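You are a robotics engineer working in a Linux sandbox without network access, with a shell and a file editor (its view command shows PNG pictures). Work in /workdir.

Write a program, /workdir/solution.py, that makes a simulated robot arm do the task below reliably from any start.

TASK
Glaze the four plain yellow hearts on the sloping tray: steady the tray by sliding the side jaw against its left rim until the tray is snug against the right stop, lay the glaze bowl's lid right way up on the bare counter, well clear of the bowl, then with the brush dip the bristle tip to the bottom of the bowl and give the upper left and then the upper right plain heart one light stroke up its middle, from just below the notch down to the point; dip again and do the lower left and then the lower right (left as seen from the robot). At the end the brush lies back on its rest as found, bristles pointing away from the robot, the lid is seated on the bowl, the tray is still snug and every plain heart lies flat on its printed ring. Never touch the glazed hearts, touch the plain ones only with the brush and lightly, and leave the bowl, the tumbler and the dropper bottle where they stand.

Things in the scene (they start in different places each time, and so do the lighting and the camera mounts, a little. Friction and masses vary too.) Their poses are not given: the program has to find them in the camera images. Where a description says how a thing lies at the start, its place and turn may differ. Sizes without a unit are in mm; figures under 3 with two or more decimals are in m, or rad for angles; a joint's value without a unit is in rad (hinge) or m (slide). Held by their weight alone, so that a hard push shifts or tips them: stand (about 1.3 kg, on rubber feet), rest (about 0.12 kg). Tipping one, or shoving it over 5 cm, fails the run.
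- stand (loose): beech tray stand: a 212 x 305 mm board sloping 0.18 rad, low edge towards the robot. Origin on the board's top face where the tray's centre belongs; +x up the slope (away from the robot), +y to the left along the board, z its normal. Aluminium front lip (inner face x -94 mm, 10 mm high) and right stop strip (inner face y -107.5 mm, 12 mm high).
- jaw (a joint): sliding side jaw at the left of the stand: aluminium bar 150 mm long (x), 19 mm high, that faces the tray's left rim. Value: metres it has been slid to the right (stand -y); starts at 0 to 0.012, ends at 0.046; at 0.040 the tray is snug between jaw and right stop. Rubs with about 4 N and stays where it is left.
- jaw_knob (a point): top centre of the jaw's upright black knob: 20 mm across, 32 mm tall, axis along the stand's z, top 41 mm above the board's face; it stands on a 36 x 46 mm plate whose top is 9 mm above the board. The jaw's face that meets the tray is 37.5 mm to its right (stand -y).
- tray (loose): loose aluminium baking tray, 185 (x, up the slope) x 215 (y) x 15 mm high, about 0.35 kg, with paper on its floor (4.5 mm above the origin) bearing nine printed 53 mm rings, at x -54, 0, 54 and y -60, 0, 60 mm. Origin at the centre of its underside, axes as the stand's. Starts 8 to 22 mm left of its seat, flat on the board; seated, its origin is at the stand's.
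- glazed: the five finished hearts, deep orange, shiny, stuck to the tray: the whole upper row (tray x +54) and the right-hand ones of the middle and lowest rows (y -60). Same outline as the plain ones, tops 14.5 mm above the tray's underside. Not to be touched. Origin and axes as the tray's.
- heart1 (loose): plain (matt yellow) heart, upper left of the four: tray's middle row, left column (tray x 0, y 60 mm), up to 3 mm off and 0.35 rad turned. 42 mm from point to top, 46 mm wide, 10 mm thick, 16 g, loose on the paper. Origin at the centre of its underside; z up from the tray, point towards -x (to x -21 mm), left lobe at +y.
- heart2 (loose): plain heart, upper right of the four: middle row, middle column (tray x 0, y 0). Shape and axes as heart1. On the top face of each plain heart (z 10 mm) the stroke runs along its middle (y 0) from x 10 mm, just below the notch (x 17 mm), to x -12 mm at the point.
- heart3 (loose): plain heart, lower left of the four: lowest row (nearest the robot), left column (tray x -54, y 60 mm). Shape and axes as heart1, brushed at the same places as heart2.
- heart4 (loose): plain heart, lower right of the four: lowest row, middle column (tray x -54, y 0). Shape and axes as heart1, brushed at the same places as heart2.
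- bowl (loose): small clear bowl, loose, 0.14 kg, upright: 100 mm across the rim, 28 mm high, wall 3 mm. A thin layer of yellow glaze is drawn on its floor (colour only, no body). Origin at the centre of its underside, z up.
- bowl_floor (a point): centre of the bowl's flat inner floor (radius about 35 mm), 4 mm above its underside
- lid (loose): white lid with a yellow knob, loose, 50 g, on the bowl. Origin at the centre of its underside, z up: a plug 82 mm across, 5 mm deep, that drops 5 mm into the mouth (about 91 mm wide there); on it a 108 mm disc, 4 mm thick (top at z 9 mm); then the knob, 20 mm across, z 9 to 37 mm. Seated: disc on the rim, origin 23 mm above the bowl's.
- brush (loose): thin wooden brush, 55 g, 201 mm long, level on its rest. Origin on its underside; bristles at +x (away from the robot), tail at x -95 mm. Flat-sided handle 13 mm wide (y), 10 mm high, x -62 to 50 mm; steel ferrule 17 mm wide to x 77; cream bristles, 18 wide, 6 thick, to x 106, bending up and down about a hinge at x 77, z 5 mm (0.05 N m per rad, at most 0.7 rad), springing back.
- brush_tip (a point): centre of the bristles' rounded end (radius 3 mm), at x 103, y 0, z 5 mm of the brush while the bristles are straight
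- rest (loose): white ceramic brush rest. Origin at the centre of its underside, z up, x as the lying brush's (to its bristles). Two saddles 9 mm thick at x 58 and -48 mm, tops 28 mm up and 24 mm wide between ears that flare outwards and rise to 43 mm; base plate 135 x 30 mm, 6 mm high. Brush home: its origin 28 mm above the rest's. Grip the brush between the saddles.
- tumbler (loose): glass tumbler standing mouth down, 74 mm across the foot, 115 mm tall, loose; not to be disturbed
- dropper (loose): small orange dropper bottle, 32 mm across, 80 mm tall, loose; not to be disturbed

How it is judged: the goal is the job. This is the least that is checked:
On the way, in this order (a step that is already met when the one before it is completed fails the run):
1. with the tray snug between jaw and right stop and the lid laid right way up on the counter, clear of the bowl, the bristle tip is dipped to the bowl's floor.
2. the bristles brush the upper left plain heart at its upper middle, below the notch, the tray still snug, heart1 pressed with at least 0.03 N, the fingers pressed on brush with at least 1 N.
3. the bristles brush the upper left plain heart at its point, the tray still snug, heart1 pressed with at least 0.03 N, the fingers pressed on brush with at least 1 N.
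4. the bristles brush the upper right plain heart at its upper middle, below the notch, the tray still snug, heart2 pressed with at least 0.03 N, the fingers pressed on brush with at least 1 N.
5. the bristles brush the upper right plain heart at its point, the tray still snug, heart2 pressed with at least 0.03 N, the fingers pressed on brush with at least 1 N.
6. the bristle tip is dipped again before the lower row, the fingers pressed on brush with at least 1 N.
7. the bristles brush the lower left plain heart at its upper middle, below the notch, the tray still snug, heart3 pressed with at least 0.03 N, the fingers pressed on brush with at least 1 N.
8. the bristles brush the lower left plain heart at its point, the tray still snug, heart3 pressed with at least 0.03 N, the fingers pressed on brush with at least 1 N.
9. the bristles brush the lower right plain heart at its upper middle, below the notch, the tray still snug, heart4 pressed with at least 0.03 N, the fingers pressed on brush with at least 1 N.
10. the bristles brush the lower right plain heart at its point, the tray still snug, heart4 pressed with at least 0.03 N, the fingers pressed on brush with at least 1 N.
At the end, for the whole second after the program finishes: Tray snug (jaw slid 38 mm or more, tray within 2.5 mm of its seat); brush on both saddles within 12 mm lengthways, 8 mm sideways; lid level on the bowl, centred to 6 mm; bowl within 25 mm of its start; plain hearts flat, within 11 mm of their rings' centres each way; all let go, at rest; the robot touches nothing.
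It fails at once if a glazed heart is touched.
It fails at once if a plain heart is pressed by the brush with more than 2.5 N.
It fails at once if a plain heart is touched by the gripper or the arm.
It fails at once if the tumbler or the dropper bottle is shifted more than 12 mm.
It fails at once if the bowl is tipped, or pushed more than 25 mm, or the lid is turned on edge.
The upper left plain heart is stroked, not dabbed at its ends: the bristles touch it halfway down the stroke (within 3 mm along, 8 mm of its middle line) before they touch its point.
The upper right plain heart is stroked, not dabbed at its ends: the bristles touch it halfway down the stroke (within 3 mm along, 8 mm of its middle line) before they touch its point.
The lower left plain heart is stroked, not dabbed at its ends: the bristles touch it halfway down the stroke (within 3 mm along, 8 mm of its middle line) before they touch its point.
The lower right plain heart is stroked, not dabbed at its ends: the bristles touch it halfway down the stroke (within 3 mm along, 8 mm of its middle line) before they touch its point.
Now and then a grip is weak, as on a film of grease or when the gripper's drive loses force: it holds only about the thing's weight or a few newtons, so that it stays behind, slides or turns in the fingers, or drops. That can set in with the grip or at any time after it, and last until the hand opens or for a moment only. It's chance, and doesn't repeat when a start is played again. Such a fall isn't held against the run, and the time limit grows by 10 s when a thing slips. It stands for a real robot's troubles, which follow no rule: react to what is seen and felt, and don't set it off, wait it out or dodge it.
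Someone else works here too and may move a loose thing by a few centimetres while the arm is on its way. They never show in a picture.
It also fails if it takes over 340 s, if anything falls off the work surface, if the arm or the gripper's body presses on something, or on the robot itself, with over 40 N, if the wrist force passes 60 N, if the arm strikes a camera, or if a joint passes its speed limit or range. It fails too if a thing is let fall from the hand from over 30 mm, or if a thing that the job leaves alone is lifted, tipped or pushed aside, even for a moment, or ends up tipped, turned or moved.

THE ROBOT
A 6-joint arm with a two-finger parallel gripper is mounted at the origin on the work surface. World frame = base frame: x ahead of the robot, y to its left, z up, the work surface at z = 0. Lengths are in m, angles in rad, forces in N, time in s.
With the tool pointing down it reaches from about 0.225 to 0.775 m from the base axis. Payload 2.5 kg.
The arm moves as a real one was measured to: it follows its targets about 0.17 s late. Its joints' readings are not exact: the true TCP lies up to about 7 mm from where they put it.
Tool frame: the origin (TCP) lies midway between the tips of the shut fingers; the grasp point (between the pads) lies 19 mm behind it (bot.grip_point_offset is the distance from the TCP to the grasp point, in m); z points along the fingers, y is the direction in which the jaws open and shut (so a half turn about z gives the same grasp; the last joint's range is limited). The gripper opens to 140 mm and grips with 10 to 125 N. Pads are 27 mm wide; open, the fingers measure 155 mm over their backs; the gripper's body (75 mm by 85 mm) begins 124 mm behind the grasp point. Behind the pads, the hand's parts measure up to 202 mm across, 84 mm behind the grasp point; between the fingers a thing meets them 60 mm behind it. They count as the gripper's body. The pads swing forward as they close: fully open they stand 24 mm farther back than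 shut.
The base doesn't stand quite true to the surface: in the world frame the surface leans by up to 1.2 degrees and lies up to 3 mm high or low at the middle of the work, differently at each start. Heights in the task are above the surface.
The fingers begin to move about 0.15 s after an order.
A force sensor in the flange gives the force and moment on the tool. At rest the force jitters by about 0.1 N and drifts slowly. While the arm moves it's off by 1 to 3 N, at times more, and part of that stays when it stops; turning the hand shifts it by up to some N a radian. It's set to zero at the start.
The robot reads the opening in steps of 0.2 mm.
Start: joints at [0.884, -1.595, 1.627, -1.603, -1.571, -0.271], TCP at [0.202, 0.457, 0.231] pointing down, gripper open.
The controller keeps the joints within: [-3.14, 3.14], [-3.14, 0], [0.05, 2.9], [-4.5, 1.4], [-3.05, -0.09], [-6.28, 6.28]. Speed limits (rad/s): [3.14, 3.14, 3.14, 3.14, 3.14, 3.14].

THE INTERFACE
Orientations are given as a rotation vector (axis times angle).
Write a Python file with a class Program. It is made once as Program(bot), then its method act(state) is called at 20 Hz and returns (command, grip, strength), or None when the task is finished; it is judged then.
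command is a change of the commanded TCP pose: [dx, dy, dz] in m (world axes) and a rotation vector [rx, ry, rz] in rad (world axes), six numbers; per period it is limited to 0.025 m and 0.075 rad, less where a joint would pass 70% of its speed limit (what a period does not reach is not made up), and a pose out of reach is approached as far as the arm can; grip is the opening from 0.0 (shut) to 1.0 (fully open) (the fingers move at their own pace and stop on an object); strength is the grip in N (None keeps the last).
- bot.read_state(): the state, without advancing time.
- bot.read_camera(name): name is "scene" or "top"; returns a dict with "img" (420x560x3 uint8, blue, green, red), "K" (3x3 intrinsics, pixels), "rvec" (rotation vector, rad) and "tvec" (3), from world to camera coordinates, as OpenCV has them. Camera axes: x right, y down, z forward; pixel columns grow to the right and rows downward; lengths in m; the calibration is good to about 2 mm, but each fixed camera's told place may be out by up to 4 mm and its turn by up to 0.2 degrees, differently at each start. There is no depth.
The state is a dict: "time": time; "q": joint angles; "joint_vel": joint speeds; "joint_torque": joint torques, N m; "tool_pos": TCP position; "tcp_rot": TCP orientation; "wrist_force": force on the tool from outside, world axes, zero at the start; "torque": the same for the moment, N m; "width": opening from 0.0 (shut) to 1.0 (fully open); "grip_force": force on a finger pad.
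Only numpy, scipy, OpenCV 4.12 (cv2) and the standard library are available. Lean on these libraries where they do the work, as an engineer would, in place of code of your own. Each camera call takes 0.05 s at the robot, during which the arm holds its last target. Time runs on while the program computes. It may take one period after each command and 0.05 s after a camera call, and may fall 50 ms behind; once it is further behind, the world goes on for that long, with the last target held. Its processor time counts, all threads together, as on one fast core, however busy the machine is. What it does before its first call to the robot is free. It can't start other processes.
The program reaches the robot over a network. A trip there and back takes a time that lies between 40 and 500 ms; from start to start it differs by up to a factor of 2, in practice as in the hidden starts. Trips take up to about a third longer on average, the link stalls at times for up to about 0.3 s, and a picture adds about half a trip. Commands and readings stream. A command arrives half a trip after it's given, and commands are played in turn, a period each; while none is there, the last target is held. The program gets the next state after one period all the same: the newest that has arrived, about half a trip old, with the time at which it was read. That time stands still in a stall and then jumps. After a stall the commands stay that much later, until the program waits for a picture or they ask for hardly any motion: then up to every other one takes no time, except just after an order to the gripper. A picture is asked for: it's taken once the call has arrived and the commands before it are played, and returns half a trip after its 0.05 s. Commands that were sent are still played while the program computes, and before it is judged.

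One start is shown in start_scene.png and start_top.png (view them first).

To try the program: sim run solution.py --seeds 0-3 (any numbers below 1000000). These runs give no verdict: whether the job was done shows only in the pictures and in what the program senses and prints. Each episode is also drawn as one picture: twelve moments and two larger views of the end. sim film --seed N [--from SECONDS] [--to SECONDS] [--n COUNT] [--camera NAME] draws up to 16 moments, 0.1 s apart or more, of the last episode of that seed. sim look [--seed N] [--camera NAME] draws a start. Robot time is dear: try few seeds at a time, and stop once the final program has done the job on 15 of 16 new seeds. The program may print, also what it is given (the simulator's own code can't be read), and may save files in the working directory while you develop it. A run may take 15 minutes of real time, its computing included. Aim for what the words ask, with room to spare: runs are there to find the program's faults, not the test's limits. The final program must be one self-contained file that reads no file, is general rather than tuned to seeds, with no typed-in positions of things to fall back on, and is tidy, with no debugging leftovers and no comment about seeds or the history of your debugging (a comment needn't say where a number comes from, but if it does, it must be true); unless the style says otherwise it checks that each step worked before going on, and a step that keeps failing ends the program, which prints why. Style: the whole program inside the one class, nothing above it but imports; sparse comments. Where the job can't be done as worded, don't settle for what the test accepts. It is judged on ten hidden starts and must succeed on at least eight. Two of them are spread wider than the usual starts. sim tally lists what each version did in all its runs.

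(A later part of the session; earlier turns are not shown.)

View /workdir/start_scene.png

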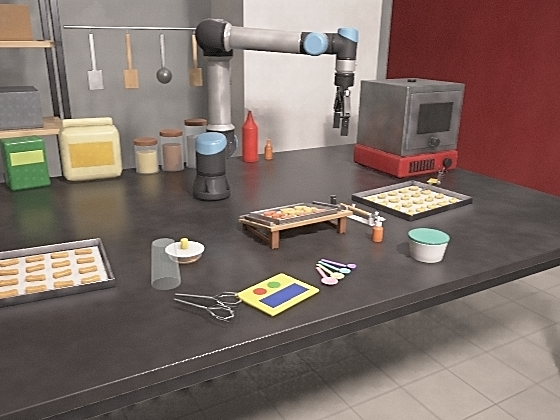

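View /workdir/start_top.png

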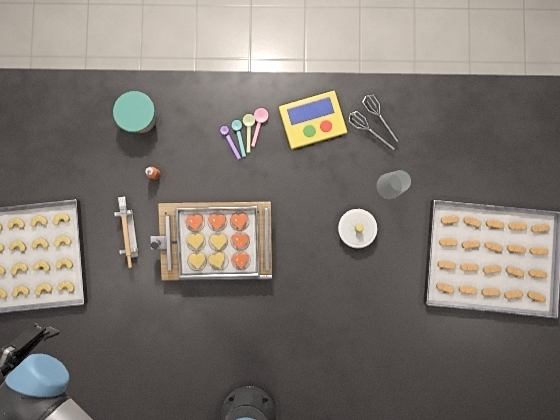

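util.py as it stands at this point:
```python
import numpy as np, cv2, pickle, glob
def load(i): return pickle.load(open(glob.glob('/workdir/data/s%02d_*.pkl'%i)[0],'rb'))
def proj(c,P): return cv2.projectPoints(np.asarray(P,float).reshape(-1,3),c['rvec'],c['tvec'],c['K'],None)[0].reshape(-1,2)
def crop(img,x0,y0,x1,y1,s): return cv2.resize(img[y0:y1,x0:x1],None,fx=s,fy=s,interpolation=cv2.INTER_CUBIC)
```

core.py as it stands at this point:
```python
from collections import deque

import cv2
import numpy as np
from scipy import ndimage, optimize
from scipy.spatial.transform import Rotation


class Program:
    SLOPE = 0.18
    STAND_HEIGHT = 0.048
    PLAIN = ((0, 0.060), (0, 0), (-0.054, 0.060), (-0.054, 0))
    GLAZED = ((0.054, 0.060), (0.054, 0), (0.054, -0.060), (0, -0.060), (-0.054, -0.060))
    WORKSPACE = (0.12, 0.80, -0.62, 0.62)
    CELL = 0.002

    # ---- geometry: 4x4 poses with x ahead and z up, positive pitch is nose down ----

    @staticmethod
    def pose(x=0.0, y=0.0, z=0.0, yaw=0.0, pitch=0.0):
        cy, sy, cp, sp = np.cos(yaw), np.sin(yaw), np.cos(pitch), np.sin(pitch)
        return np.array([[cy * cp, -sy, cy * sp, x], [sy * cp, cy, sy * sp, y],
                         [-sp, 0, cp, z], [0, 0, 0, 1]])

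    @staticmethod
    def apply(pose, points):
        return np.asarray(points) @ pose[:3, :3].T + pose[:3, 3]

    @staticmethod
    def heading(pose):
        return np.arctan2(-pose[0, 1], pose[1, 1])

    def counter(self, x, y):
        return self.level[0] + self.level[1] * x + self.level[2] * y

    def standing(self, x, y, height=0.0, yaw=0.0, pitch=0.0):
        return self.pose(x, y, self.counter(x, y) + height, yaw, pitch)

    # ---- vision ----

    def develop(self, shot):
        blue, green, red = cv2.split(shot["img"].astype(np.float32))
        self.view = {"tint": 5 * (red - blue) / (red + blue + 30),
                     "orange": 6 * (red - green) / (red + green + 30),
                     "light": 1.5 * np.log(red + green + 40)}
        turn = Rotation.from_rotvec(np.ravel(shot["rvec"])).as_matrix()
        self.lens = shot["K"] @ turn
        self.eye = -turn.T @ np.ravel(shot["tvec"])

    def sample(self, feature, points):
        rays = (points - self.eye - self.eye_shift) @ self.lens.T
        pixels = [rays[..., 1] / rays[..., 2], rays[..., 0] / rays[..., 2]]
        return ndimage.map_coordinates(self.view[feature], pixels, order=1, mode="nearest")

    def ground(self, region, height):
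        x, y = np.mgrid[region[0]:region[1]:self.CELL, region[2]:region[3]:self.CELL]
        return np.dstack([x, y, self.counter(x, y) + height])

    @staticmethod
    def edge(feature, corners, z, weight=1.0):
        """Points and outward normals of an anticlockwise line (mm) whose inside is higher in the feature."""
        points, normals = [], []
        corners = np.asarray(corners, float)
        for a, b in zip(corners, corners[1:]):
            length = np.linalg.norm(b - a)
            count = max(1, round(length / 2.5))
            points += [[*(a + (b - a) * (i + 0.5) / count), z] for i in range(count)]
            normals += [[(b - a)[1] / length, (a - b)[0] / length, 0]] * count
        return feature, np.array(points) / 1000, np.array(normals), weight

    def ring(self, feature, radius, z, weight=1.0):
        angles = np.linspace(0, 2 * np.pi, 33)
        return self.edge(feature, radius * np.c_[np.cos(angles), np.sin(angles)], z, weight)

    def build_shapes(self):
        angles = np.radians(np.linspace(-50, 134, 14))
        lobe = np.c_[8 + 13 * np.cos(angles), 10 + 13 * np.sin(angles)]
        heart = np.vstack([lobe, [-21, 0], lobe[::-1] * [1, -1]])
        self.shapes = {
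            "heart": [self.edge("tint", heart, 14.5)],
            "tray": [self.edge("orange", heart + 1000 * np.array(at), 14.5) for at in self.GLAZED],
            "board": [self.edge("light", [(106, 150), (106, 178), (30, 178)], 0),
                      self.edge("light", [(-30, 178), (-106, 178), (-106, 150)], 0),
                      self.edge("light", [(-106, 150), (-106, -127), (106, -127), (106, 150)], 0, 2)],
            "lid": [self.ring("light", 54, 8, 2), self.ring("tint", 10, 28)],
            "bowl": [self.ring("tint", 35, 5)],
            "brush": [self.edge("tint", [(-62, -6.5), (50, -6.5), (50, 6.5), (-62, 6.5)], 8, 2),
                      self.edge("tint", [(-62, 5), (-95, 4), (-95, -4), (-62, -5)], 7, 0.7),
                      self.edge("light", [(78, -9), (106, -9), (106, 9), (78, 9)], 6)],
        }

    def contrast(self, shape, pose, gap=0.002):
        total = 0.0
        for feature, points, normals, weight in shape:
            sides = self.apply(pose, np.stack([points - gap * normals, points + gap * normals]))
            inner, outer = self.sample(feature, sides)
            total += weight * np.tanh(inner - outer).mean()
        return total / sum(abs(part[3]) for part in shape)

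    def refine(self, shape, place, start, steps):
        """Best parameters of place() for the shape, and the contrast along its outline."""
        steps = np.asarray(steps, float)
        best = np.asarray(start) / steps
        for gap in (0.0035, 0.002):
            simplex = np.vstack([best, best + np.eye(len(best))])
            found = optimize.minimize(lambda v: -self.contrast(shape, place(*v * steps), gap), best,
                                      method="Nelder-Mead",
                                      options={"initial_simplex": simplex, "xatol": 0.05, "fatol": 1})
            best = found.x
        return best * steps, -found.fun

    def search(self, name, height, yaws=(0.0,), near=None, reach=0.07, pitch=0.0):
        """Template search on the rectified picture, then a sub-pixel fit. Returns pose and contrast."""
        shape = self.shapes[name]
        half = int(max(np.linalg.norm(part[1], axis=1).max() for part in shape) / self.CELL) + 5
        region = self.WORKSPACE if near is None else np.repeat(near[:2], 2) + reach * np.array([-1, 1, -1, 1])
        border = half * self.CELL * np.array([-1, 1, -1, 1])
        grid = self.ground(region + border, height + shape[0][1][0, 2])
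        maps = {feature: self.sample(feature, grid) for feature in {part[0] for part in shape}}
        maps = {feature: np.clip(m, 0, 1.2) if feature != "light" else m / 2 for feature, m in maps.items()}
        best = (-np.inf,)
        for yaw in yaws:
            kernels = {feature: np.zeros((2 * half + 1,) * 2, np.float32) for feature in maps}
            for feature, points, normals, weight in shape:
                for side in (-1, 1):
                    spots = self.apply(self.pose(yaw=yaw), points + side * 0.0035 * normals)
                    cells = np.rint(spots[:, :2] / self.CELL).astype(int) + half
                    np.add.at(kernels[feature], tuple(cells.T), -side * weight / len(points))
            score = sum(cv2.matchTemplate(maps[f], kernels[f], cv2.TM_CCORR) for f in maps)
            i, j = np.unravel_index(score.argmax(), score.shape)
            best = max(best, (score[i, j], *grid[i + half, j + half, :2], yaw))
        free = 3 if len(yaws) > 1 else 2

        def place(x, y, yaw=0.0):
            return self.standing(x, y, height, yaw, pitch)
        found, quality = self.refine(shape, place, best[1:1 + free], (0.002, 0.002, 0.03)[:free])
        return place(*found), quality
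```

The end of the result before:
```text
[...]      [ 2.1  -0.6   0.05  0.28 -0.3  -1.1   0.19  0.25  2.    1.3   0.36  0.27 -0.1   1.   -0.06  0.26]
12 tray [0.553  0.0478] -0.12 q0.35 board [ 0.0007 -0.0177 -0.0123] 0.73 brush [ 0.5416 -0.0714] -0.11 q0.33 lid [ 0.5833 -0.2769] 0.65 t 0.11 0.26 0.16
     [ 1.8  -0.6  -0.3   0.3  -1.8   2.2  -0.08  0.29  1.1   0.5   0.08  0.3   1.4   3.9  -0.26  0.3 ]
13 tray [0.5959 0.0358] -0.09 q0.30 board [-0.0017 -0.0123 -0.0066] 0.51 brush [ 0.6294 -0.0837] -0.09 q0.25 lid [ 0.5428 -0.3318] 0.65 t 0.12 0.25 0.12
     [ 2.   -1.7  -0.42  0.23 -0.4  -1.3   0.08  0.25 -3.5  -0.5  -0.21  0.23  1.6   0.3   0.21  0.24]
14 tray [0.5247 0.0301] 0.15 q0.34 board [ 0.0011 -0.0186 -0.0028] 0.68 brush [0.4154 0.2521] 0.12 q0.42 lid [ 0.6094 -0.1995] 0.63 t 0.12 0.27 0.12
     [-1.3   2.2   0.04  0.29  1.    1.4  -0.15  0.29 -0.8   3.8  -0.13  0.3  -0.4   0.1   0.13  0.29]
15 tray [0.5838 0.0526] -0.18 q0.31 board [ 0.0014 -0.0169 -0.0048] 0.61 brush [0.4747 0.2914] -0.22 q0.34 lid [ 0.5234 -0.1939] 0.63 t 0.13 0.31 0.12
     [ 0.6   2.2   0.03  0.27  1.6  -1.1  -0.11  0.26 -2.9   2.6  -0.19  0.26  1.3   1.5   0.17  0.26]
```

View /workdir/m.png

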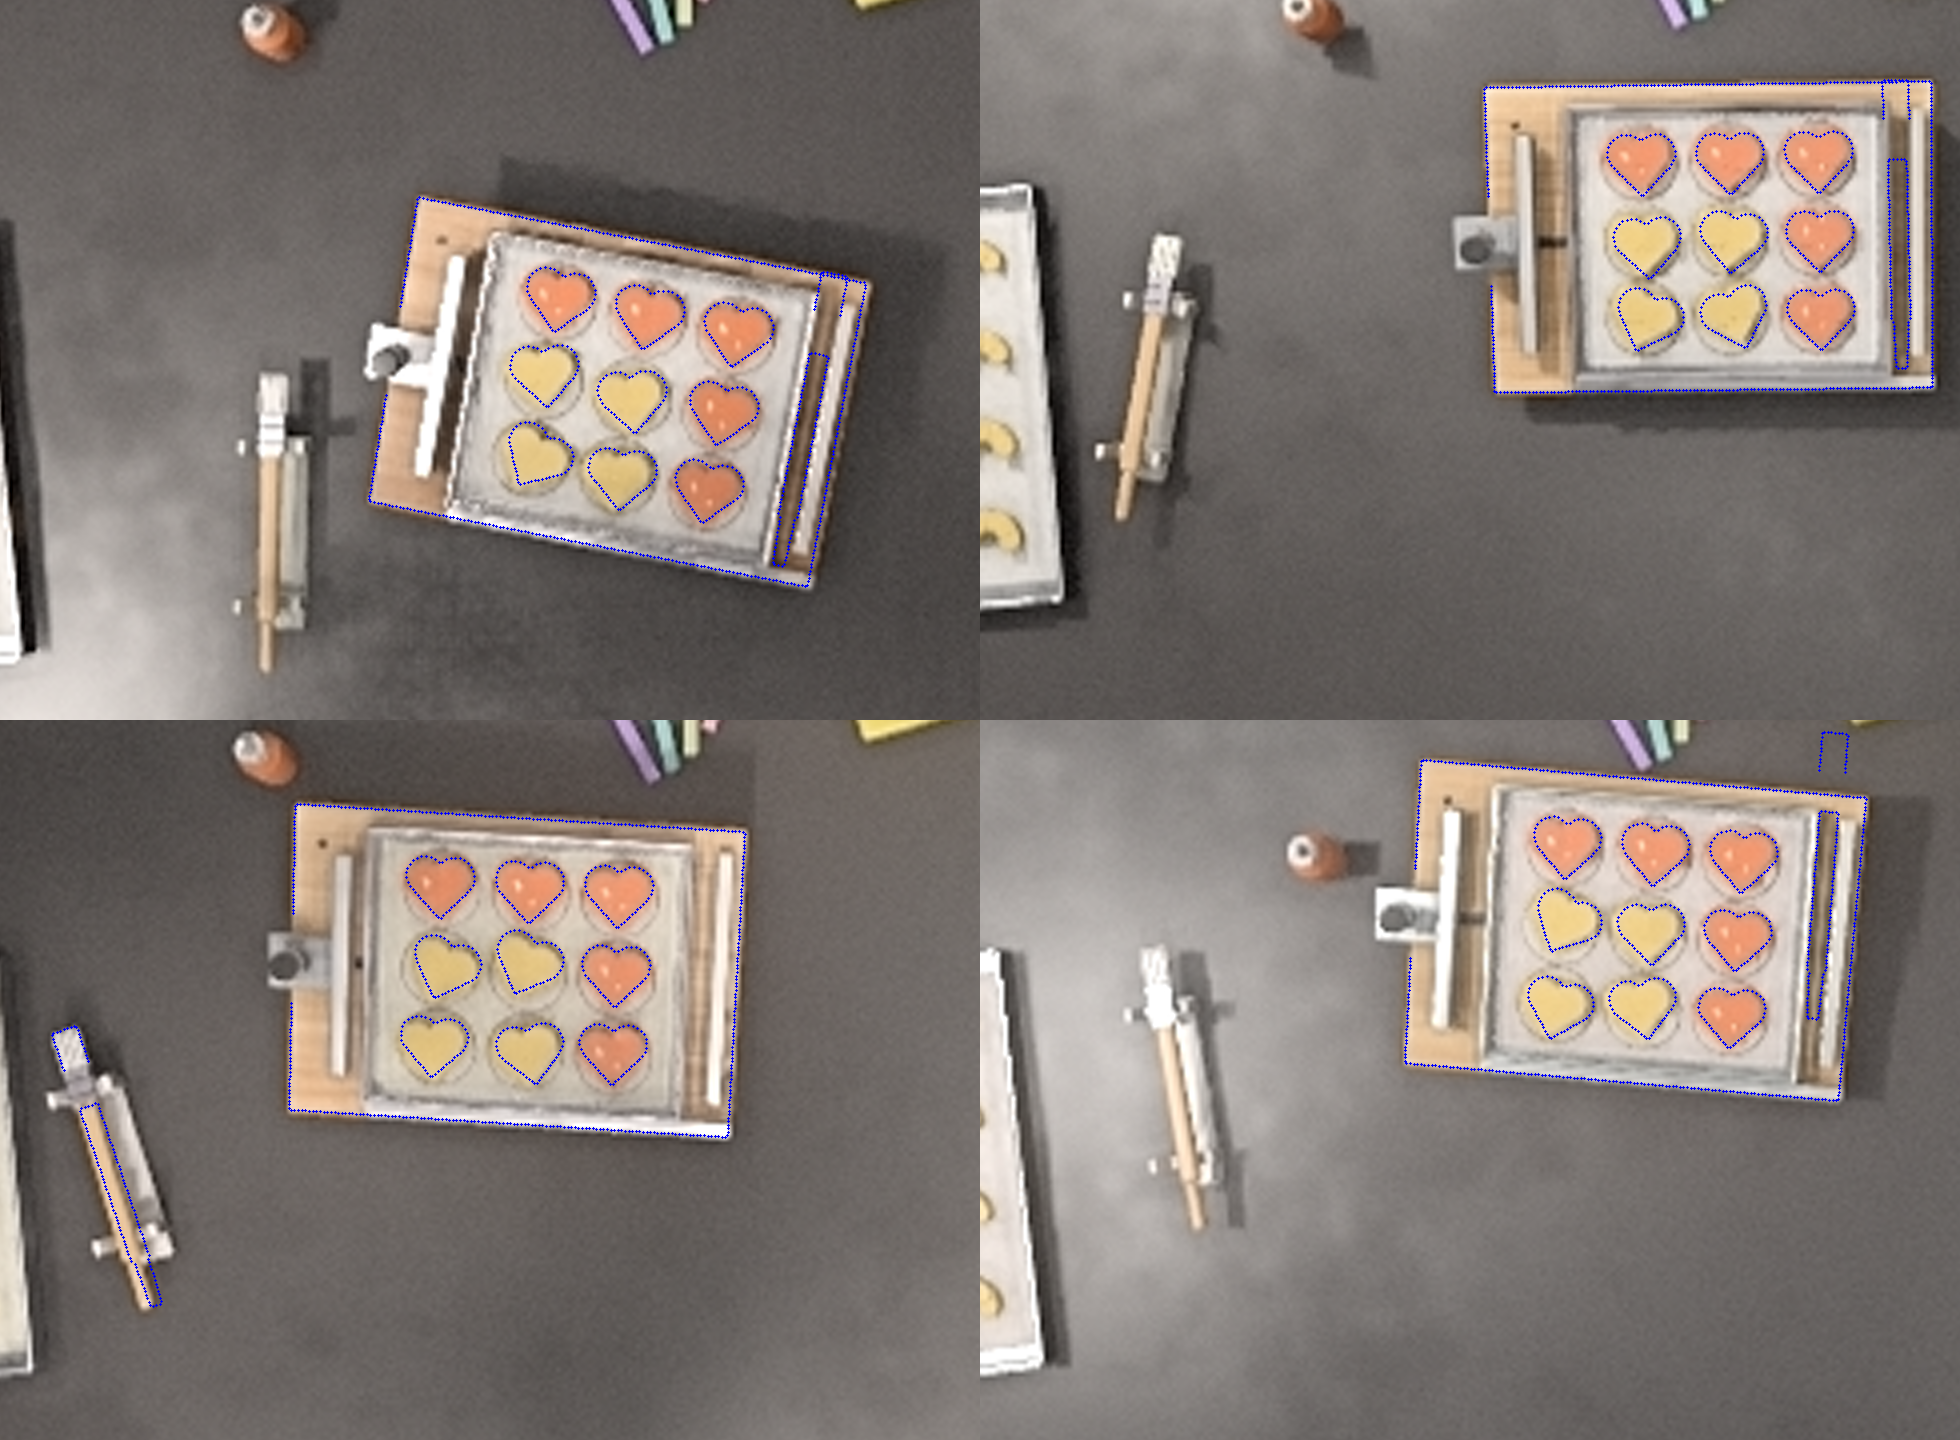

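```bash
cd /workdir; python3 - <<'E'
s=open('core.py').read()
s=s.replace('5 * (red - blue) / (red + blue + 30)','(red - blue) / 70').replace('6 * (red - green) / (red + green + 30)','(red - green) / 60')
s=s.replace('"light": 1.5 * np.log(red + green + 40)}','"light": (0.3 * red + 0.59 * green + 0.11 * blue) / 100}')
open('core.py','w').write(s)
E
cat > t2.py <<'E'
from util import *
import time, core
np.set_printoptions(precision=1,suppress=True,linewidth=200)
P=core.Program(); P.level=np.zeros(3); P.eye_shift=np.zeros(3); P.build_shapes()
for i in range(16):
  for c in load(i)['top']:
    P.develop(c)
    T,q=P.search('tray',.048,np.arange(-.7,.71,.07),pitch=-.18)
    pl=lambda x,y,a:T@P.pose(x,y,0,a)
    P.view['dark']=-P.view['light']*2
    l,ql=P.refine([('dark',)+p[1:] for p in P.shapes['tray']],pl,(0,0,0),(.002,.002,.02))
    y0=max(np.arange(-.03,.01,.002),key=lambda y:P.contrast(P.shapes['board'],pl(0,y,0),.003))
    b,qq=P.refine(P.shapes['board'],pl,(0,y0,0),(.002,.002,.02))
    print(i,T[:2,3]*1e3,l*1e3,'%.2f %.2f'%(q,ql),b*1e3,(b-l)*1e3)
E
python3 t2.py
```

```text
0 [475.9  47.7] [ 3.1 -2.6 -9.3] 0.34 0.30 [ -1.5 -12.7  -1. ] [ -4.6 -10.1   8.3]
0 [475.8  47.8] [  3.3  -2.8 -11.5] 0.34 0.30 [ -1.4 -12.8  -2.2] [ -4.7 -10.1   9.3]
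0 [475.9  47.9] [  3.4  -2.8 -11.7] 0.34 0.30 [ -1.4 -12.9   0.2] [ -4.8 -10.1  11.9]
1 [589.9 137.7] [ 2.2 -2.2 -6.2] 0.32 0.25 [ -0.6 -16.9  -3.2] [ -2.8 -14.7   3. ]
1 [590.  137.8] [ 2.1 -2.5 -4.8] 0.32 0.25 [ -0.7 -17.1  -2.4] [ -2.7 -14.5   2.4]
1 [589.9 137.8] [ 2.2 -2.6 -4.2] 0.31 0.25 [ -0.6 -17.1  -1.5] [ -2.8 -14.5   2.7]
2 [583.7 -71. ] [-0.2 -4.6 -2.4] 0.36 0.25 [-0.2 -7.6  4.9] [-0.1 -2.9  7.3]
2 [583.8 -71. ] [-0.7 -4.3 -3.3] 0.36 0.25 [-0.3 -7.7  6.9] [ 0.4 -3.3 10.2]
3 [558.6  -2.1] [-8.1 -6.8  2. ] 0.33 0.33 [  0.4 -12.1  -3.2] [ 8.5 -5.4 -5.2]
3 [558.6  -2.1] [-7.9 -6.9  4.2] 0.33 0.33 [  0.5 -12.2  -2.5] [ 8.4 -5.3 -6.8]
4 [563.7  39.3] [3.6 0.3 0.6] 0.35 0.34 [ -0.8 -17.4  -9.5] [ -4.4 -17.7 -10.1]
4 [563.8  39.4] [3.6 0.2 1.1] 0.35 0.34 [ -0.9 -17.6  -8.7] [ -4.4 -17.8  -9.8]
5 [587.1  40.9] [ 1.8 -2.5 -5.2] 0.34 0.29 [ -0.2 -10.7   8.9] [-1.9 -8.2 14.2]
5 [587.1  40.9] [ 1.9 -2.4 -7.3] 0.34 0.29 [ -0.2 -10.7   8.8] [-2.1 -8.3 16.2]
6 [573.2 119. ] [ 4.2 -2.3  8.6] 0.31 0.25 [ -1.3 -15.1  -2.9] [ -5.5 -12.8 -11.5]
6 [573.3 119. ] [ 4.1 -2.4  6.3] 0.31 0.25 [ -1.4 -15.1  -4.7] [ -5.5 -12.8 -11. ]
7 [608.5 -42.6] [-9.8 -5.2  0.4] 0.36 0.32 [-0.1 -5.2 -6.1] [ 9.6 -0.  -6.5]
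7 [608.6 -42.5] [-9.8 -5.4  2.5] 0.36 0.32 [-0.3 -5.3 -5.8] [ 9.6  0.1 -8.3]
8 [543.9 -35.1] [ 2.7  1.3 10.1] 0.35 0.30 [ -0.7 -12.2   7.4] [ -3.4 -13.5  -2.6]
8 [544.  -35.1] [ 2.7  1.2 10. ] 0.35 0.31 [ -0.7 -12.2   8.3] [ -3.5 -13.5  -1.7]
9 [590.   61.8] [  1.7  -2.4 -10.4] 0.35 0.30 [ -0.7 -17.9   8.9] [ -2.4 -15.5  19.3]
9 [590.1  61.8] [ 1.7 -2.5 -9.5] 0.35 0.30 [ -0.7 -17.9   9.6] [ -2.4 -15.4  19.1]
10 [571.1 -30.2] [ 4.2 -1.2 -3.1] 0.30 0.23 [ -0.4 -15.2   0.5] [ -4.6 -14.    3.6]
10 [571.2 -30.2] [ 4.1 -1.2 -2.7] 0.30 0.23 [ -0.4 -15.2   2.1] [ -4.5 -14.1   4.8]
11 [464.9 -85.9] [2.7 1.4 1.1] 0.33 0.32 [ -0.9  -7.5 -10.2] [ -3.6  -9.  -11.3]
11 [464.9 -85.8] [ 2.9  1.5 -1.2] 0.33 0.32 [ -0.8  -7.5 -11.6] [ -3.7  -9.  -10.4]
12 [553.5  45.9] [-1.6  3.   8.7] 0.33 0.26 [  0.2 -16.   -9. ] [  1.9 -19.  -17.7]
12 [553.4  45.7] [-1.5  3.2  7.8] 0.33 0.26 [  0.2 -15.8 -10.7] [  1.7 -19.  -18.5]
13 [595.4  37.4] [ 0.6 -4.2 -4.1] 0.32 0.25 [ -1.1 -13.8  -6.7] [-1.7 -9.6 -2.6]
13 [595.5  37.3] [ 0.5 -4.1 -5.8] 0.32 0.25 [ -1.1 -13.7  -7.8] [-1.7 -9.6 -2. ]
14 [526.1  28.9] [-8.   5.1 -2.3] 0.36 0.33 [  0.2 -17.3  -0.5] [  8.2 -22.4   1.8]
14 [526.1  28.7] [-8.1  5.4 -4.4] 0.36 0.33 [  0.2 -17.1  -0.5] [  8.3 -22.5   3.9]
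15 [585.   50.8] [ -5.    5.  -26.5] 0.32 0.27 [  0.1 -15.4   0.7] [  5.1 -20.4  27.2]
15 [585.   50.8] [ -4.9   5.1 -26.7] 0.32 0.27 [  0.2 -15.3   1.1] [  5.  -20.4  27.8]
```

```bash
cd /workdir; sed -i 's/(106, 178), (30, 178)/(106, 181.5), (30, 181.5)/; s/(-30, 178), (-106, 178)/(-30, 181.5), (-106, 181.5)/; s/-127)/-123.5)/g' core.py
cat > v1.py <<'E'

    def __init__(self, bot):
        self.bot = bot
        self.level = np.zeros(3); self.eye_shift = np.zeros(3)
        self.build_shapes()
        self.state = bot.read_state()
        self.hand = self.measured()
        self.opening, self.strength = 0.0, 40.0
        self.wrenches = deque(maxlen=8)
        self.log=[]; self.pics=[]; self.tag=''
        self.job = self.run()
    def act(self, state):
        if state['time']>self.state['time']: self.wrenches.append(np.r_[state['wrist_force'],state['torque']])
        self.state = state
        self.log.append(dict(state,hand=self.hand.copy(),tag=self.tag))
        c=next(self.job,None)
        if c is None or len(self.log)%400==0: self.dump()
        return c
    def dump(self):
        import pickle; pickle.dump((self.log,self.pics),open('/workdir/data/v1.pkl','wb'))
    def measured(self):
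        pose=np.eye(4); pose[:3,:3]=Rotation.from_rotvec(self.state['tcp_rot']).as_matrix()*[1,-1,-1]; pose[:3,3]=self.state['tool_pos']; return pose
    def step(self,t):
        c=np.r_[t[:3,3]-self.hand[:3,3],Rotation.from_matrix(t[:3,:3]@self.hand[:3,:3].T).as_rotvec()]
        self.hand=t.copy()
        yield c,self.opening/.14,self.strength
    def wait(self,s):
        for _ in range(round(s*20)): yield from self.step(self.hand)
    def settle(self):
        for _ in range(60):
            if np.linalg.norm(self.state['tool_pos']-self.hand[:3,3])<.0003: break
            yield from self.step(self.hand)
    def move(self,t,speed=.22):
        s=self.hand; d=t[:3,3]-s[:3,3]; w=Rotation.from_matrix(t[:3,:3]@s[:3,:3].T).as_rotvec()
        n=int(20*max(np.linalg.norm(d)/speed,np.linalg.norm(w)/.7,2.2*np.linalg.norm(d)**.5))+2
        for a in .5-.5*np.cos(np.linspace(0,np.pi,n)[1:]):
            p=np.eye(4); p[:3,:3]=Rotation.from_rotvec(a*w).as_matrix()@s[:3,:3]; p[:3,3]=s[:3,3]+a*d
            yield from self.step(p)
    def slide(self,d,v):
        n=int(np.linalg.norm(d)/v*20)+1
        for _ in range(n): yield from self.step(self.pose(*(np.array(d)/n))@self.hand)
    def up(self,T,h): return self.pose(z=h)@T
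    def travel(self,t,z=.16):
        yield from self.move(self.up(self.hand,max(0,z-self.hand[2,3])))
        yield from self.move(self.up(t,max(0,z-t[2,3])))
        yield from self.move(t)
    def look(self,tag=''):
        yield from self.settle()
        shot=self.bot.read_camera('top'); self.develop(shot)
        self.pics.append(dict(top=shot,scene=self.bot.read_camera('scene'),hand=self.hand.copy(),tag=tag,level=self.level.copy(),shift=self.eye_shift.copy(),t=self.state['time']))
    def creep(self,d,dist,force,lead=.001):
        yield from self.settle(); yield from self.wait(.3)
        base=np.mean(self.wrenches,0)[:3]; s=self.hand[:3,3].copy(); d=np.array(d,float)
        while (base-self.state['wrist_force'])@d<force:
            got=(self.state['tool_pos']-s)@d; sent=(self.hand[:3,3]-s)@d
            if got>dist-.0002: return None
            yield from self.step(self.pose(*d*np.clip(min(got+lead,dist)-sent,0,lead/8))@self.hand)
        hit=self.measured()
        yield from self.step(self.pose(*d*((hit[:3,3]-self.hand[:3,3])@d-.0002))@self.hand)
        return hit
    def touch(self,x,y):
        yield from self.travel(self.pose(x,y,.025,np.arctan2(y,x),-.5))
        hit=yield from self.creep((0,0,-1),.04,3)
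        return self.apply(hit,(-.0135,0,0))
    def sight(self,T):
        yield from self.travel(T); yield from self.look('sight')
        box=self.apply(self.hand,[(x,y,z) for x in(-.0135,.0135) for y in(-.0075,.0075) for z in(0,.04)])
        tip=self.apply(self.hand,(.0135,0,0)); eye=self.eye+self.eye_shift
        flat=(eye+(box-eye)*((tip[2]-eye[2])/(box[:,2]-eye[2]))[:,None]-tip)[:,:2]*1000
        hull=cv2.convexHull(flat.astype(np.float32))[:,0]
        f,p,n,w=self.edge('light',np.vstack([hull,hull[:1]]),0,-1)
        k=np.linalg.norm(p,axis=1)<.022; shape=[(f,p[k],n[k],w)]
        place=lambda x,y:self.pose(x,y)@self.pose(*tip)
        g=np.arange(-.016,.0161,.002)
        st=max(((x,y) for x in g for y in g),key=lambda v:self.contrast(shape,place(*v),.003))
        e,q=self.refine(shape,place,st,(.002,.002)); self.eye_shift[:2]-=e
        print('sight',e,q,self.eye_shift)
    def find_stand(self,near=None):
        T,q=self.search('tray',self.STAND_HEIGHT,np.arange(-.7,.71,.07),near,pitch=-self.SLOPE)
        pl=lambda x,y,a:T@self.pose(x,y,0,a)
        y0=max(np.arange(-.03,.01,.002),key=lambda y:self.contrast(self.shapes['board'],pl(0,y,0),.003))
        b,qq=self.refine(self.shapes['board'],pl,(0,y0,0),(.002,.002,.02))
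        print('stand',T[:3,3],q,b,qq); return T,pl(*b)
    def hold(self,o,s,t=1.):
        self.opening,self.strength=o,s; yield from self.wait(t)
    def run(self):
        np.set_printoptions(precision=4,suppress=True)
        yield from self.look('start')
        T,S=self.find_stand(); L,_=self.search('lid',.023)
        B,q=self.search('brush',.028,np.arange(-.6,.61,.05),near=(.43,.33),reach=.11)
        a=yield from self.touch(B[0,3]-.08,B[1,3]-.08 if B[1,3]>.32 else B[1,3]+.08)
        park=(L[0,3]-.19,L[1,3]-.0)
        b=yield from self.touch(*park)
        k=(a[2]-b[2])/(a[1]-b[1]); self.level=np.array([a[2]-k*a[1],0,k]); print(a,b,self.level)
        yield from self.sight(self.standing(L[0,3],L[1,3],.085,np.arctan2(L[1,3],L[0,3]),-.55)@self.pose(y=-.02,x=.0))
        yield from self.sight(S@self.pose(0,0,.07,0,-.37))
        yield from self.travel(S@self.pose(0,.215,.1,0,-.25)); yield from self.look('knob')
        T,S=self.find_stand(S[:3,3])
        yield from self.move(S@self.pose(0,.21,.022,0,-.25))
        self.tag='push'; yield from self.slide(-S[:3,1]*.042,.012)
        hit=yield from self.creep(-S[:3,1],.012,5,.0015)
        if hit is not None: print('push',np.linalg.inv(S)@hit[:,3])
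        yield from self.wait(.5)
        yield from self.move(self.pose(*S[:3,1]*.008)@self.hand); self.tag=''
        yield from self.move(self.up(self.hand,.04))
        yield from self.move(S@self.pose(0,.145,.052))
        hit=yield from self.creep(-S[:3,2],.03,3,.0007); print('knobtop',np.linalg.inv(S)@hit[:,3])
        dz=(np.linalg.inv(S)@hit[:,3])[2]-.041; self.STAND_HEIGHT+=dz
        self.opening=.05; G=self.pose(0,0,.018,np.arctan2(L[1,3],L[0,3]),-.35)
        yield from self.travel(self.up(L@G,.06)@self.pose(x=-.05)); yield from self.look('lid')
        T,S=self.find_stand(S[:3,3]); L,q=self.search('lid',.023,near=L[:3,3]); print('lid',L[:3,3],q)
        yield from self.move(self.up(L@G,.04));yield from self.move(L@G); yield from self.look('atlid'); self.tag='lid'
        yield from self.hold(0,30,1.2); print('w',self.state['width']*140,self.state['grip_force'])
        yield from self.move(self.up(self.hand,.025)); yield from self.look('lidup')
        P=self.standing(*park)@G
        yield from self.move(self.up(P,.045)); yield from self.move(self.up(P,.005))
        hit=yield from self.creep((0,0,-1),.012,2,.0008); print('lid down',hit[2,3]-P[2,3])
        yield from self.hold(.05,30); self.tag=''
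        G=self.pose(.01,0,.005,0,-.6)@self.pose(z=-.014); self.opening=.04
        yield from self.travel(self.up(B@G,.06)@self.pose(x=-.05)); yield from self.look('brush')
        B,q=self.search('brush',.028,np.arange(-.6,.61,.05),near=B[:3,3]); print('brush',B[:3,3],q)
        yield from self.move(self.up(B@G,.04));yield from self.move(B@G); yield from self.look('atbrush'); self.tag='brush'
        yield from self.hold(0,50,1.2); print('w',self.state['width']*140,self.state['grip_force'])
        yield from self.move(self.up(self.hand,.06)); yield from self.look('brushup')
        TG=self.pose(-.103,0,-.005)@G
        yield from self.travel(self.standing(.42,-.16,.1,-.3,.45)@TG); yield from self.look('inhand')
        yield from self.move(self.standing(.42,-.16,.12,-.3,0)@TG); yield from self.look('inhand')
        D=self.standing(L[0,3],L[1,3],.007,np.arctan2(L[1,3],L[0,3]))@self.pose(.008,0,.012,0,.6)@TG
        yield from self.travel(D); yield from self.settle(); self.tag='dip'; yield from self.wait(.6)
        yield from self.slide((0,0,-.017),.004); yield from self.look('dip'); self.tag='dipdrag'
        yield from self.slide(-self.hand[:3,0]*.012,.01); yield from self.wait(.8);yield from self.slide((0,0,.012),.01); yield from self.wait(.8); self.tag=''
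        pl=lambda x,y,a:T@self.pose(x,y,0,a)
        yield from self.travel(self.standing(.42,-.16,.1,-.3,.45)@TG); yield from self.look('inhand')
        hs=[max((self.refine(self.shapes['heart'],pl,(*at,a),(.002,.002,.12)) for a in(-.25,.25)),key=lambda r:r[1])[0] for at in self.PLAIN]
        for i,h in enumerate(hs):
            H=pl(*h); back=.008*(i%2)
            yield from self.travel(H@self.pose(.011+back*1.5,0,.0175+.008,-h[2],.63)@TG,.16 if i==0 else 0); yield from self.settle()
            self.tag='land%d'%i; yield from self.wait(.6)
            yield from self.slide(-H[:3,2]*.012-H[:3,0]*back*1.5,.004*(1+.4*(i%2))); yield from self.look('land'); self.tag='stroke%d'%i
            yield from self.slide(-H[:3,0]*.028,.012); yield from self.wait(.6); self.tag='lift%d'%i
            yield from self.slide(H[:3,2]*.015,.02); yield from self.wait(.8); self.tag=''
        yield from self.travel(self.up(B@G,.06)); yield from self.look('overrest')
        print(np.array(hs)); print(np.array([self.refine(self.shapes['heart'],pl,h,(.002,.002,.12))[0] for h in hs]))
        yield from self.move(self.up(B@G,.004)); hit=yield from self.creep((0,0,-1),.01,2,.0008); print('brush down',hit[2,3]-(B@G)[2,3])
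        yield from self.hold(.04,30); yield from self.move(self.hand@self.pose(z=.1)); yield from self.look('end')
E
cat core.py v1.py > dev.py; sim run dev.py --seeds 3
```

```text
seed 3: stopped at 340.01 s: out of time (340.01 s, 0.79 s of it while the program computed)
  peaks (forces smoothed over 0.04 s; joint_speed as a share of its limit): {'wrist_N': 24.57, 'joint_speed': 0.59}
  printed:
    stand [ 0.5586 -0.0021  0.048 ] 0.33084893226623535 [ 0.0005 -0.0157 -0.0032] 0.6810020208358765
    [ 0.3589  0.3172 -0.0004] [ 0.2616 -0.3461 -0.0063] [-0.0032  0.      0.0089]
    sight [-0.0031  0.0005] 0.638727068901062 [ 0.0031 -0.0005  0.    ]
    sight [-0.0001 -0.003 ] 0.6916077136993408 [0.0032 0.0025 0.    ]
    stand [0.5619 0.0005 0.0448] 0.32547205686569214 [ 0.0006 -0.0153 -0.0036] 0.6425329446792603
seed 3 drawn, picture: /workdir/pics/film_19_3.png
1 run
```

```bash
cd /workdir; python3 -c "
from util import *
np.set_printoptions(precision=2,suppress=True,linewidth=200)
log,pics=pickle.load(open('data/v1.pkl','rb'))
print([(p['tag'],p['t']) for p in pics])
L=[l for l in log if l['tag']=='push']
for l in L[:260:4]+L[-1:]: print('%.2f'%l['time'],l['hand'][:3,3]*1e3,((l['tool_pos']-l['hand'][:3,3])*1e3),l['wrist_force'],l['torque'],round(l['width']*140,1),round(l['grip_force'],1))
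"
```

```text
[('start', 0.0), ('sight', 36.8417), ('sight', 41.3167), ('knob', 44.6667)]
46.34 [551.94 194.33  66.65] [-10.69   1.64  50.61] [-0.37 -0.72  1.09] [-0.06  0.78 -0.01] 0.0 0.0
46.53 [552.03 191.97  66.64] [-3.94  3.33 18.28] [ 0.48 -1.07 -0.57] [-0.07  0.82 -0.02] 0.0 0.0
46.74 [552.11 189.6   66.64] [-0.58  4.93  2.21] [-5.22  0.05 10.39] [0.26 1.25 0.1 ] -0.0 5.4
46.94 [552.19 187.24  66.64] [0.33 6.01 1.58] [-11.38   2.62  19.75] [1.09 2.01 0.48] -0.0 10.6
47.13 [552.27 184.87  66.64] [0.41 6.17 1.55] [-12.02   2.42  20.29] [1.08 2.12 0.47] -0.0 11.0
47.27 [552.35 182.51  66.64] [0.39 6.95 1.53] [-12.28   2.46  20.41] [1.08 2.14 0.46] -0.0 11.0
47.47 [552.43 180.15  66.64] [0.38 6.95 1.51] [-12.2    2.67  20.05] [1.08 2.15 0.46] -0.0 11.0
47.74 [552.51 177.78  66.64] [0.4  6.24 1.49] [-12.17   2.39  20.35] [1.07 2.16 0.47] -0.0 11.0
47.92 [552.59 175.42  66.63] [0.39 6.42 1.48] [-11.99   2.82  19.93] [1.09 2.18 0.46] -0.0 11.0
48.13 [552.68 173.05  66.63] [0.39 6.34 1.48] [-12.57   2.88  19.91] [1.09 2.18 0.46] -0.0 10.9
48.27 [552.76 170.69  66.63] [0.35 7.01 1.46] [-12.05   2.33  19.86] [1.08 2.19 0.46] -0.0 10.9
48.51 [552.84 168.32  66.63] [0.38 6.61 1.44] [-12.48   2.81  19.99] [1.09 2.2  0.47] -0.0 10.9
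48.72 [552.92 165.96  66.63] [0.37 6.5  1.44] [-12.77   3.15  19.95] [1.09 2.2  0.47] -0.0 10.9
48.94 [553.   163.59  66.63] [0.39 6.24 1.45] [-12.38   3.31  19.99] [1.25 2.23 0.53] -0.0 10.9
49.13 [553.08 161.23  66.62] [0.37 6.42 1.43] [-12.34   3.54  20.13] [1.45 2.21 0.62] -0.0 10.9
49.34 [553.16 158.86  66.62] [0.37 6.34 1.43] [-12.46   3.46  20.21] [1.44 2.23 0.6 ] -0.0 10.8
49.52 [553.24 156.5   66.62] [0.35 6.53 1.4 ] [-12.75   4.02  19.71] [1.44 2.25 0.6 ] -0.0 10.8
49.70 [553.33 154.13  66.62] [0.34 6.81 1.4 ] [-12.65   3.72  19.9 ] [1.44 2.25 0.6 ] -0.0 10.8
49.94 [553.37 152.95  66.62] [0.4  5.12 1.38] [-12.07   4.06  19.65] [1.43 2.25 0.6 ] -0.0 10.8
50.13 [553.37 152.95  66.62] [0.47 2.85 1.38] [-12.46   3.69  19.78] [1.43 2.26 0.61] -0.0 10.8
50.33 [553.37 152.95  66.62] [0.51 1.53 1.38] [-12.25   6.81  19.58] [2.38 2.2  1.01] -0.0 10.7
50.51 [553.37 152.95  66.62] [0.5  1.45 1.39] [-12.16   7.36  19.53] [2.57 2.18 1.08] -0.0 10.7
50.73 [553.37 152.95  66.62] [0.52 1.44 1.41] [-12.01   7.45  19.51] [2.6  2.17 1.09] -0.0 10.7
50.92 [553.37 152.95  66.62] [0.5  1.44 1.39] [-12.08   7.44  19.48] [2.6  2.18 1.09] -0.0 10.7
51.13 [553.37 152.95  66.62] [0.49 1.45 1.39] [-12.02   7.42  19.63] [2.6  2.19 1.09] -0.0 10.7
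51.30 [553.37 152.95  66.62] [0.5  1.44 1.4 ] [-11.97   7.63  19.71] [2.6  2.18 1.09] -0.0 10.7
51.52 [553.37 152.95  66.62] [0.5  1.43 1.39] [-11.8    7.4   19.52] [2.6  2.18 1.09] -0.0 10.7
51.73 [553.37 152.95  66.62] [0.5  1.44 1.39] [-12.26   7.3   19.4 ] [2.6  2.18 1.1 ] -0.0 10.7
51.89 [553.37 152.95  66.62] [0.51 1.46 1.4 ] [-12.09   7.32  19.39] [2.59 2.18 1.08] -0.0 10.7
52.09 [553.37 152.95  66.62] [0.5  1.44 1.4 ] [-11.94   7.33  19.54] [2.6  2.19 1.09] -0.0 10.7
52.34 [553.37 152.95  66.62] [0.51 1.44 1.4 ] [-12.15   7.42  19.42] [2.6  2.19 1.09] -0.0 10.7
52.52 [553.37 152.95  66.62] [0.51 1.45 1.4 ] [-12.18   7.52  19.72] [2.59 2.17 1.1 ] -0.0 10.7
52.74 [553.37 152.95  66.62] [0.49 1.44 1.39] [-12.17   7.2   19.44] [2.62 2.19 1.09] -0.0 10.7
52.92 [553.37 152.95  66.62] [0.5  1.44 1.39] [-11.78   7.27  19.86] [2.6  2.17 1.09] -0.0 10.7
53.11 [553.37 152.95  66.62] [0.51 1.45 1.41] [-12.37   7.4   19.61] [2.61 2.17 1.1 ] -0.0 10.7
53.32 [553.37 152.87  66.62] [0.5  1.52 1.39] [-12.     7.67  19.55] [2.61 2.19 1.09] -0.0 10.7
53.52 [553.37 152.87  66.62] [0.5  1.51 1.4 ] [-11.95   7.49  19.38] [2.63 2.18 1.09] -0.0 10.7
53.74 [553.37 152.85  66.62] [0.5  1.51 1.4 ] [-12.08   7.43  19.45] [2.68 2.19 1.13] -0.0 10.7
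53.92 [553.37 152.83  66.62] [0.5  1.52 1.39] [-12.11   7.66  19.4 ] [2.69 2.19 1.14] -0.0 10.7
54.13 [553.37 152.83  66.62] [0.51 1.53 1.41] [-12.24   7.79  19.7 ] [2.72 2.18 1.15] -0.0 10.7
54.33 [553.37 152.83  66.62] [0.54 1.5  1.44] [-9.26  7.64 18.1 ] [2.56 1.46 1.08] -0.0 9.7
54.54 [553.37 152.72  66.62] [0.64 1.54 1.48] [-9.54  7.54 17.98] [2.62 1.56 1.1 ] -0.0 9.6
54.73 [553.37 152.72  66.62] [0.64 1.53 1.47] [-9.27  7.31 18.46] [2.64 1.55 1.1 ] -0.0 9.6
54.94 [553.38 152.68  66.62] [0.64 1.53 1.48] [-9.53  7.33 17.99] [2.75 1.55 1.15] -0.0 9.6
55.13 [553.38 152.68  66.62] [0.62 1.52 1.47] [-9.47  7.64 17.95] [2.77 1.55 1.16] -0.0 9.6
55.32 [553.38 152.67  66.62] [0.64 1.52 1.48] [-9.86  7.81 18.35] [2.77 1.55 1.17] -0.0 9.6
55.47 [553.38 152.66  66.62] [0.62 1.53 1.46] [-9.36  7.86 17.74] [2.8  1.55 1.18] -0.0 9.6
55.69 [553.38 152.66  66.62] [0.62 1.53 1.46] [-9.53  8.24 17.98] [2.82 1.56 1.18] -0.0 9.6
55.88 [553.38 152.66  66.62] [0.63 1.52 1.48] [-9.67  8.06 17.95] [2.82 1.56 1.19] -0.0 9.6
56.13 [553.38 152.65  66.62] [0.64 1.53 1.49] [-9.65  8.   18.18] [2.84 1.56 1.19] -0.0 9.6
56.33 [553.38 152.65  66.62] [0.64 1.53 1.48] [-9.59  7.92 18.  ] [2.83 1.56 1.18] -0.0 9.6
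56.51 [553.38 152.65  66.62] [0.63 1.52 1.47] [-9.5   7.82 17.93] [2.84 1.56 1.18] -0.0 9.6
56.71 [553.38 152.64  66.62] [0.62 1.53 1.46] [-9.69  8.15 18.12] [2.84 1.56 1.19] -0.0 9.6
56.91 [553.38 152.64  66.62] [0.63 1.52 1.47] [-9.66  7.98 17.87] [2.83 1.55 1.19] -0.0 9.6
57.12 [553.38 152.64  66.62] [0.64 1.54 1.49] [-9.46  8.17 18.07] [2.85 1.56 1.19] -0.0 9.6
57.34 [553.38 152.64  66.62] [0.64 1.53 1.47] [-9.87  8.23 18.1 ] [2.85 1.56 1.19] -0.0 9.6
57.53 [553.38 152.64  66.62] [0.63 1.53 1.47] [-9.6   7.99 17.86] [2.86 1.56 1.2 ] -0.0 9.6
57.69 [553.38 152.64  66.62] [0.62 1.53 1.46] [-9.47  8.07 17.97] [2.86 1.55 1.19] -0.0 9.6
57.94 [553.38 152.64  66.62] [0.63 1.53 1.47] [-9.61  7.88 17.83] [2.85 1.56 1.2 ] -0.0 9.6
58.12 [553.38 152.64  66.62] [0.63 1.53 1.47] [-9.57  7.79 18.18] [2.85 1.55 1.2 ] -0.0 9.6
58.29 [553.38 152.64  66.62] [0.63 1.53 1.47] [-9.54  8.4  18.03] [2.86 1.55 1.2 ] -0.0 9.6
58.53 [553.38 152.64  66.62] [0.62 1.52 1.47] [-9.67  8.07 18.08] [2.85 1.56 1.2 ] -0.0 9.6
58.67 [553.38 152.64  66.62] [0.62 1.53 1.46] [-9.5   7.9  18.02] [2.86 1.55 1.19] -0.0 9.6
58.89 [553.38 152.64  66.62] [0.63 1.53 1.48] [-9.49  8.02 18.32] [2.86 1.56 1.2 ] -0.0 9.6
59.12 [553.38 152.64  66.62] [0.62 1.52 1.46] [-9.6   7.83 17.97] [2.86 1.55 1.19] -0.0 9.6
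324.23 [553.38 152.61  66.62] [0.62 1.55 1.47] [-9.26  8.17 18.38] [2.9  1.54 1.22] -0.0 9.6
```

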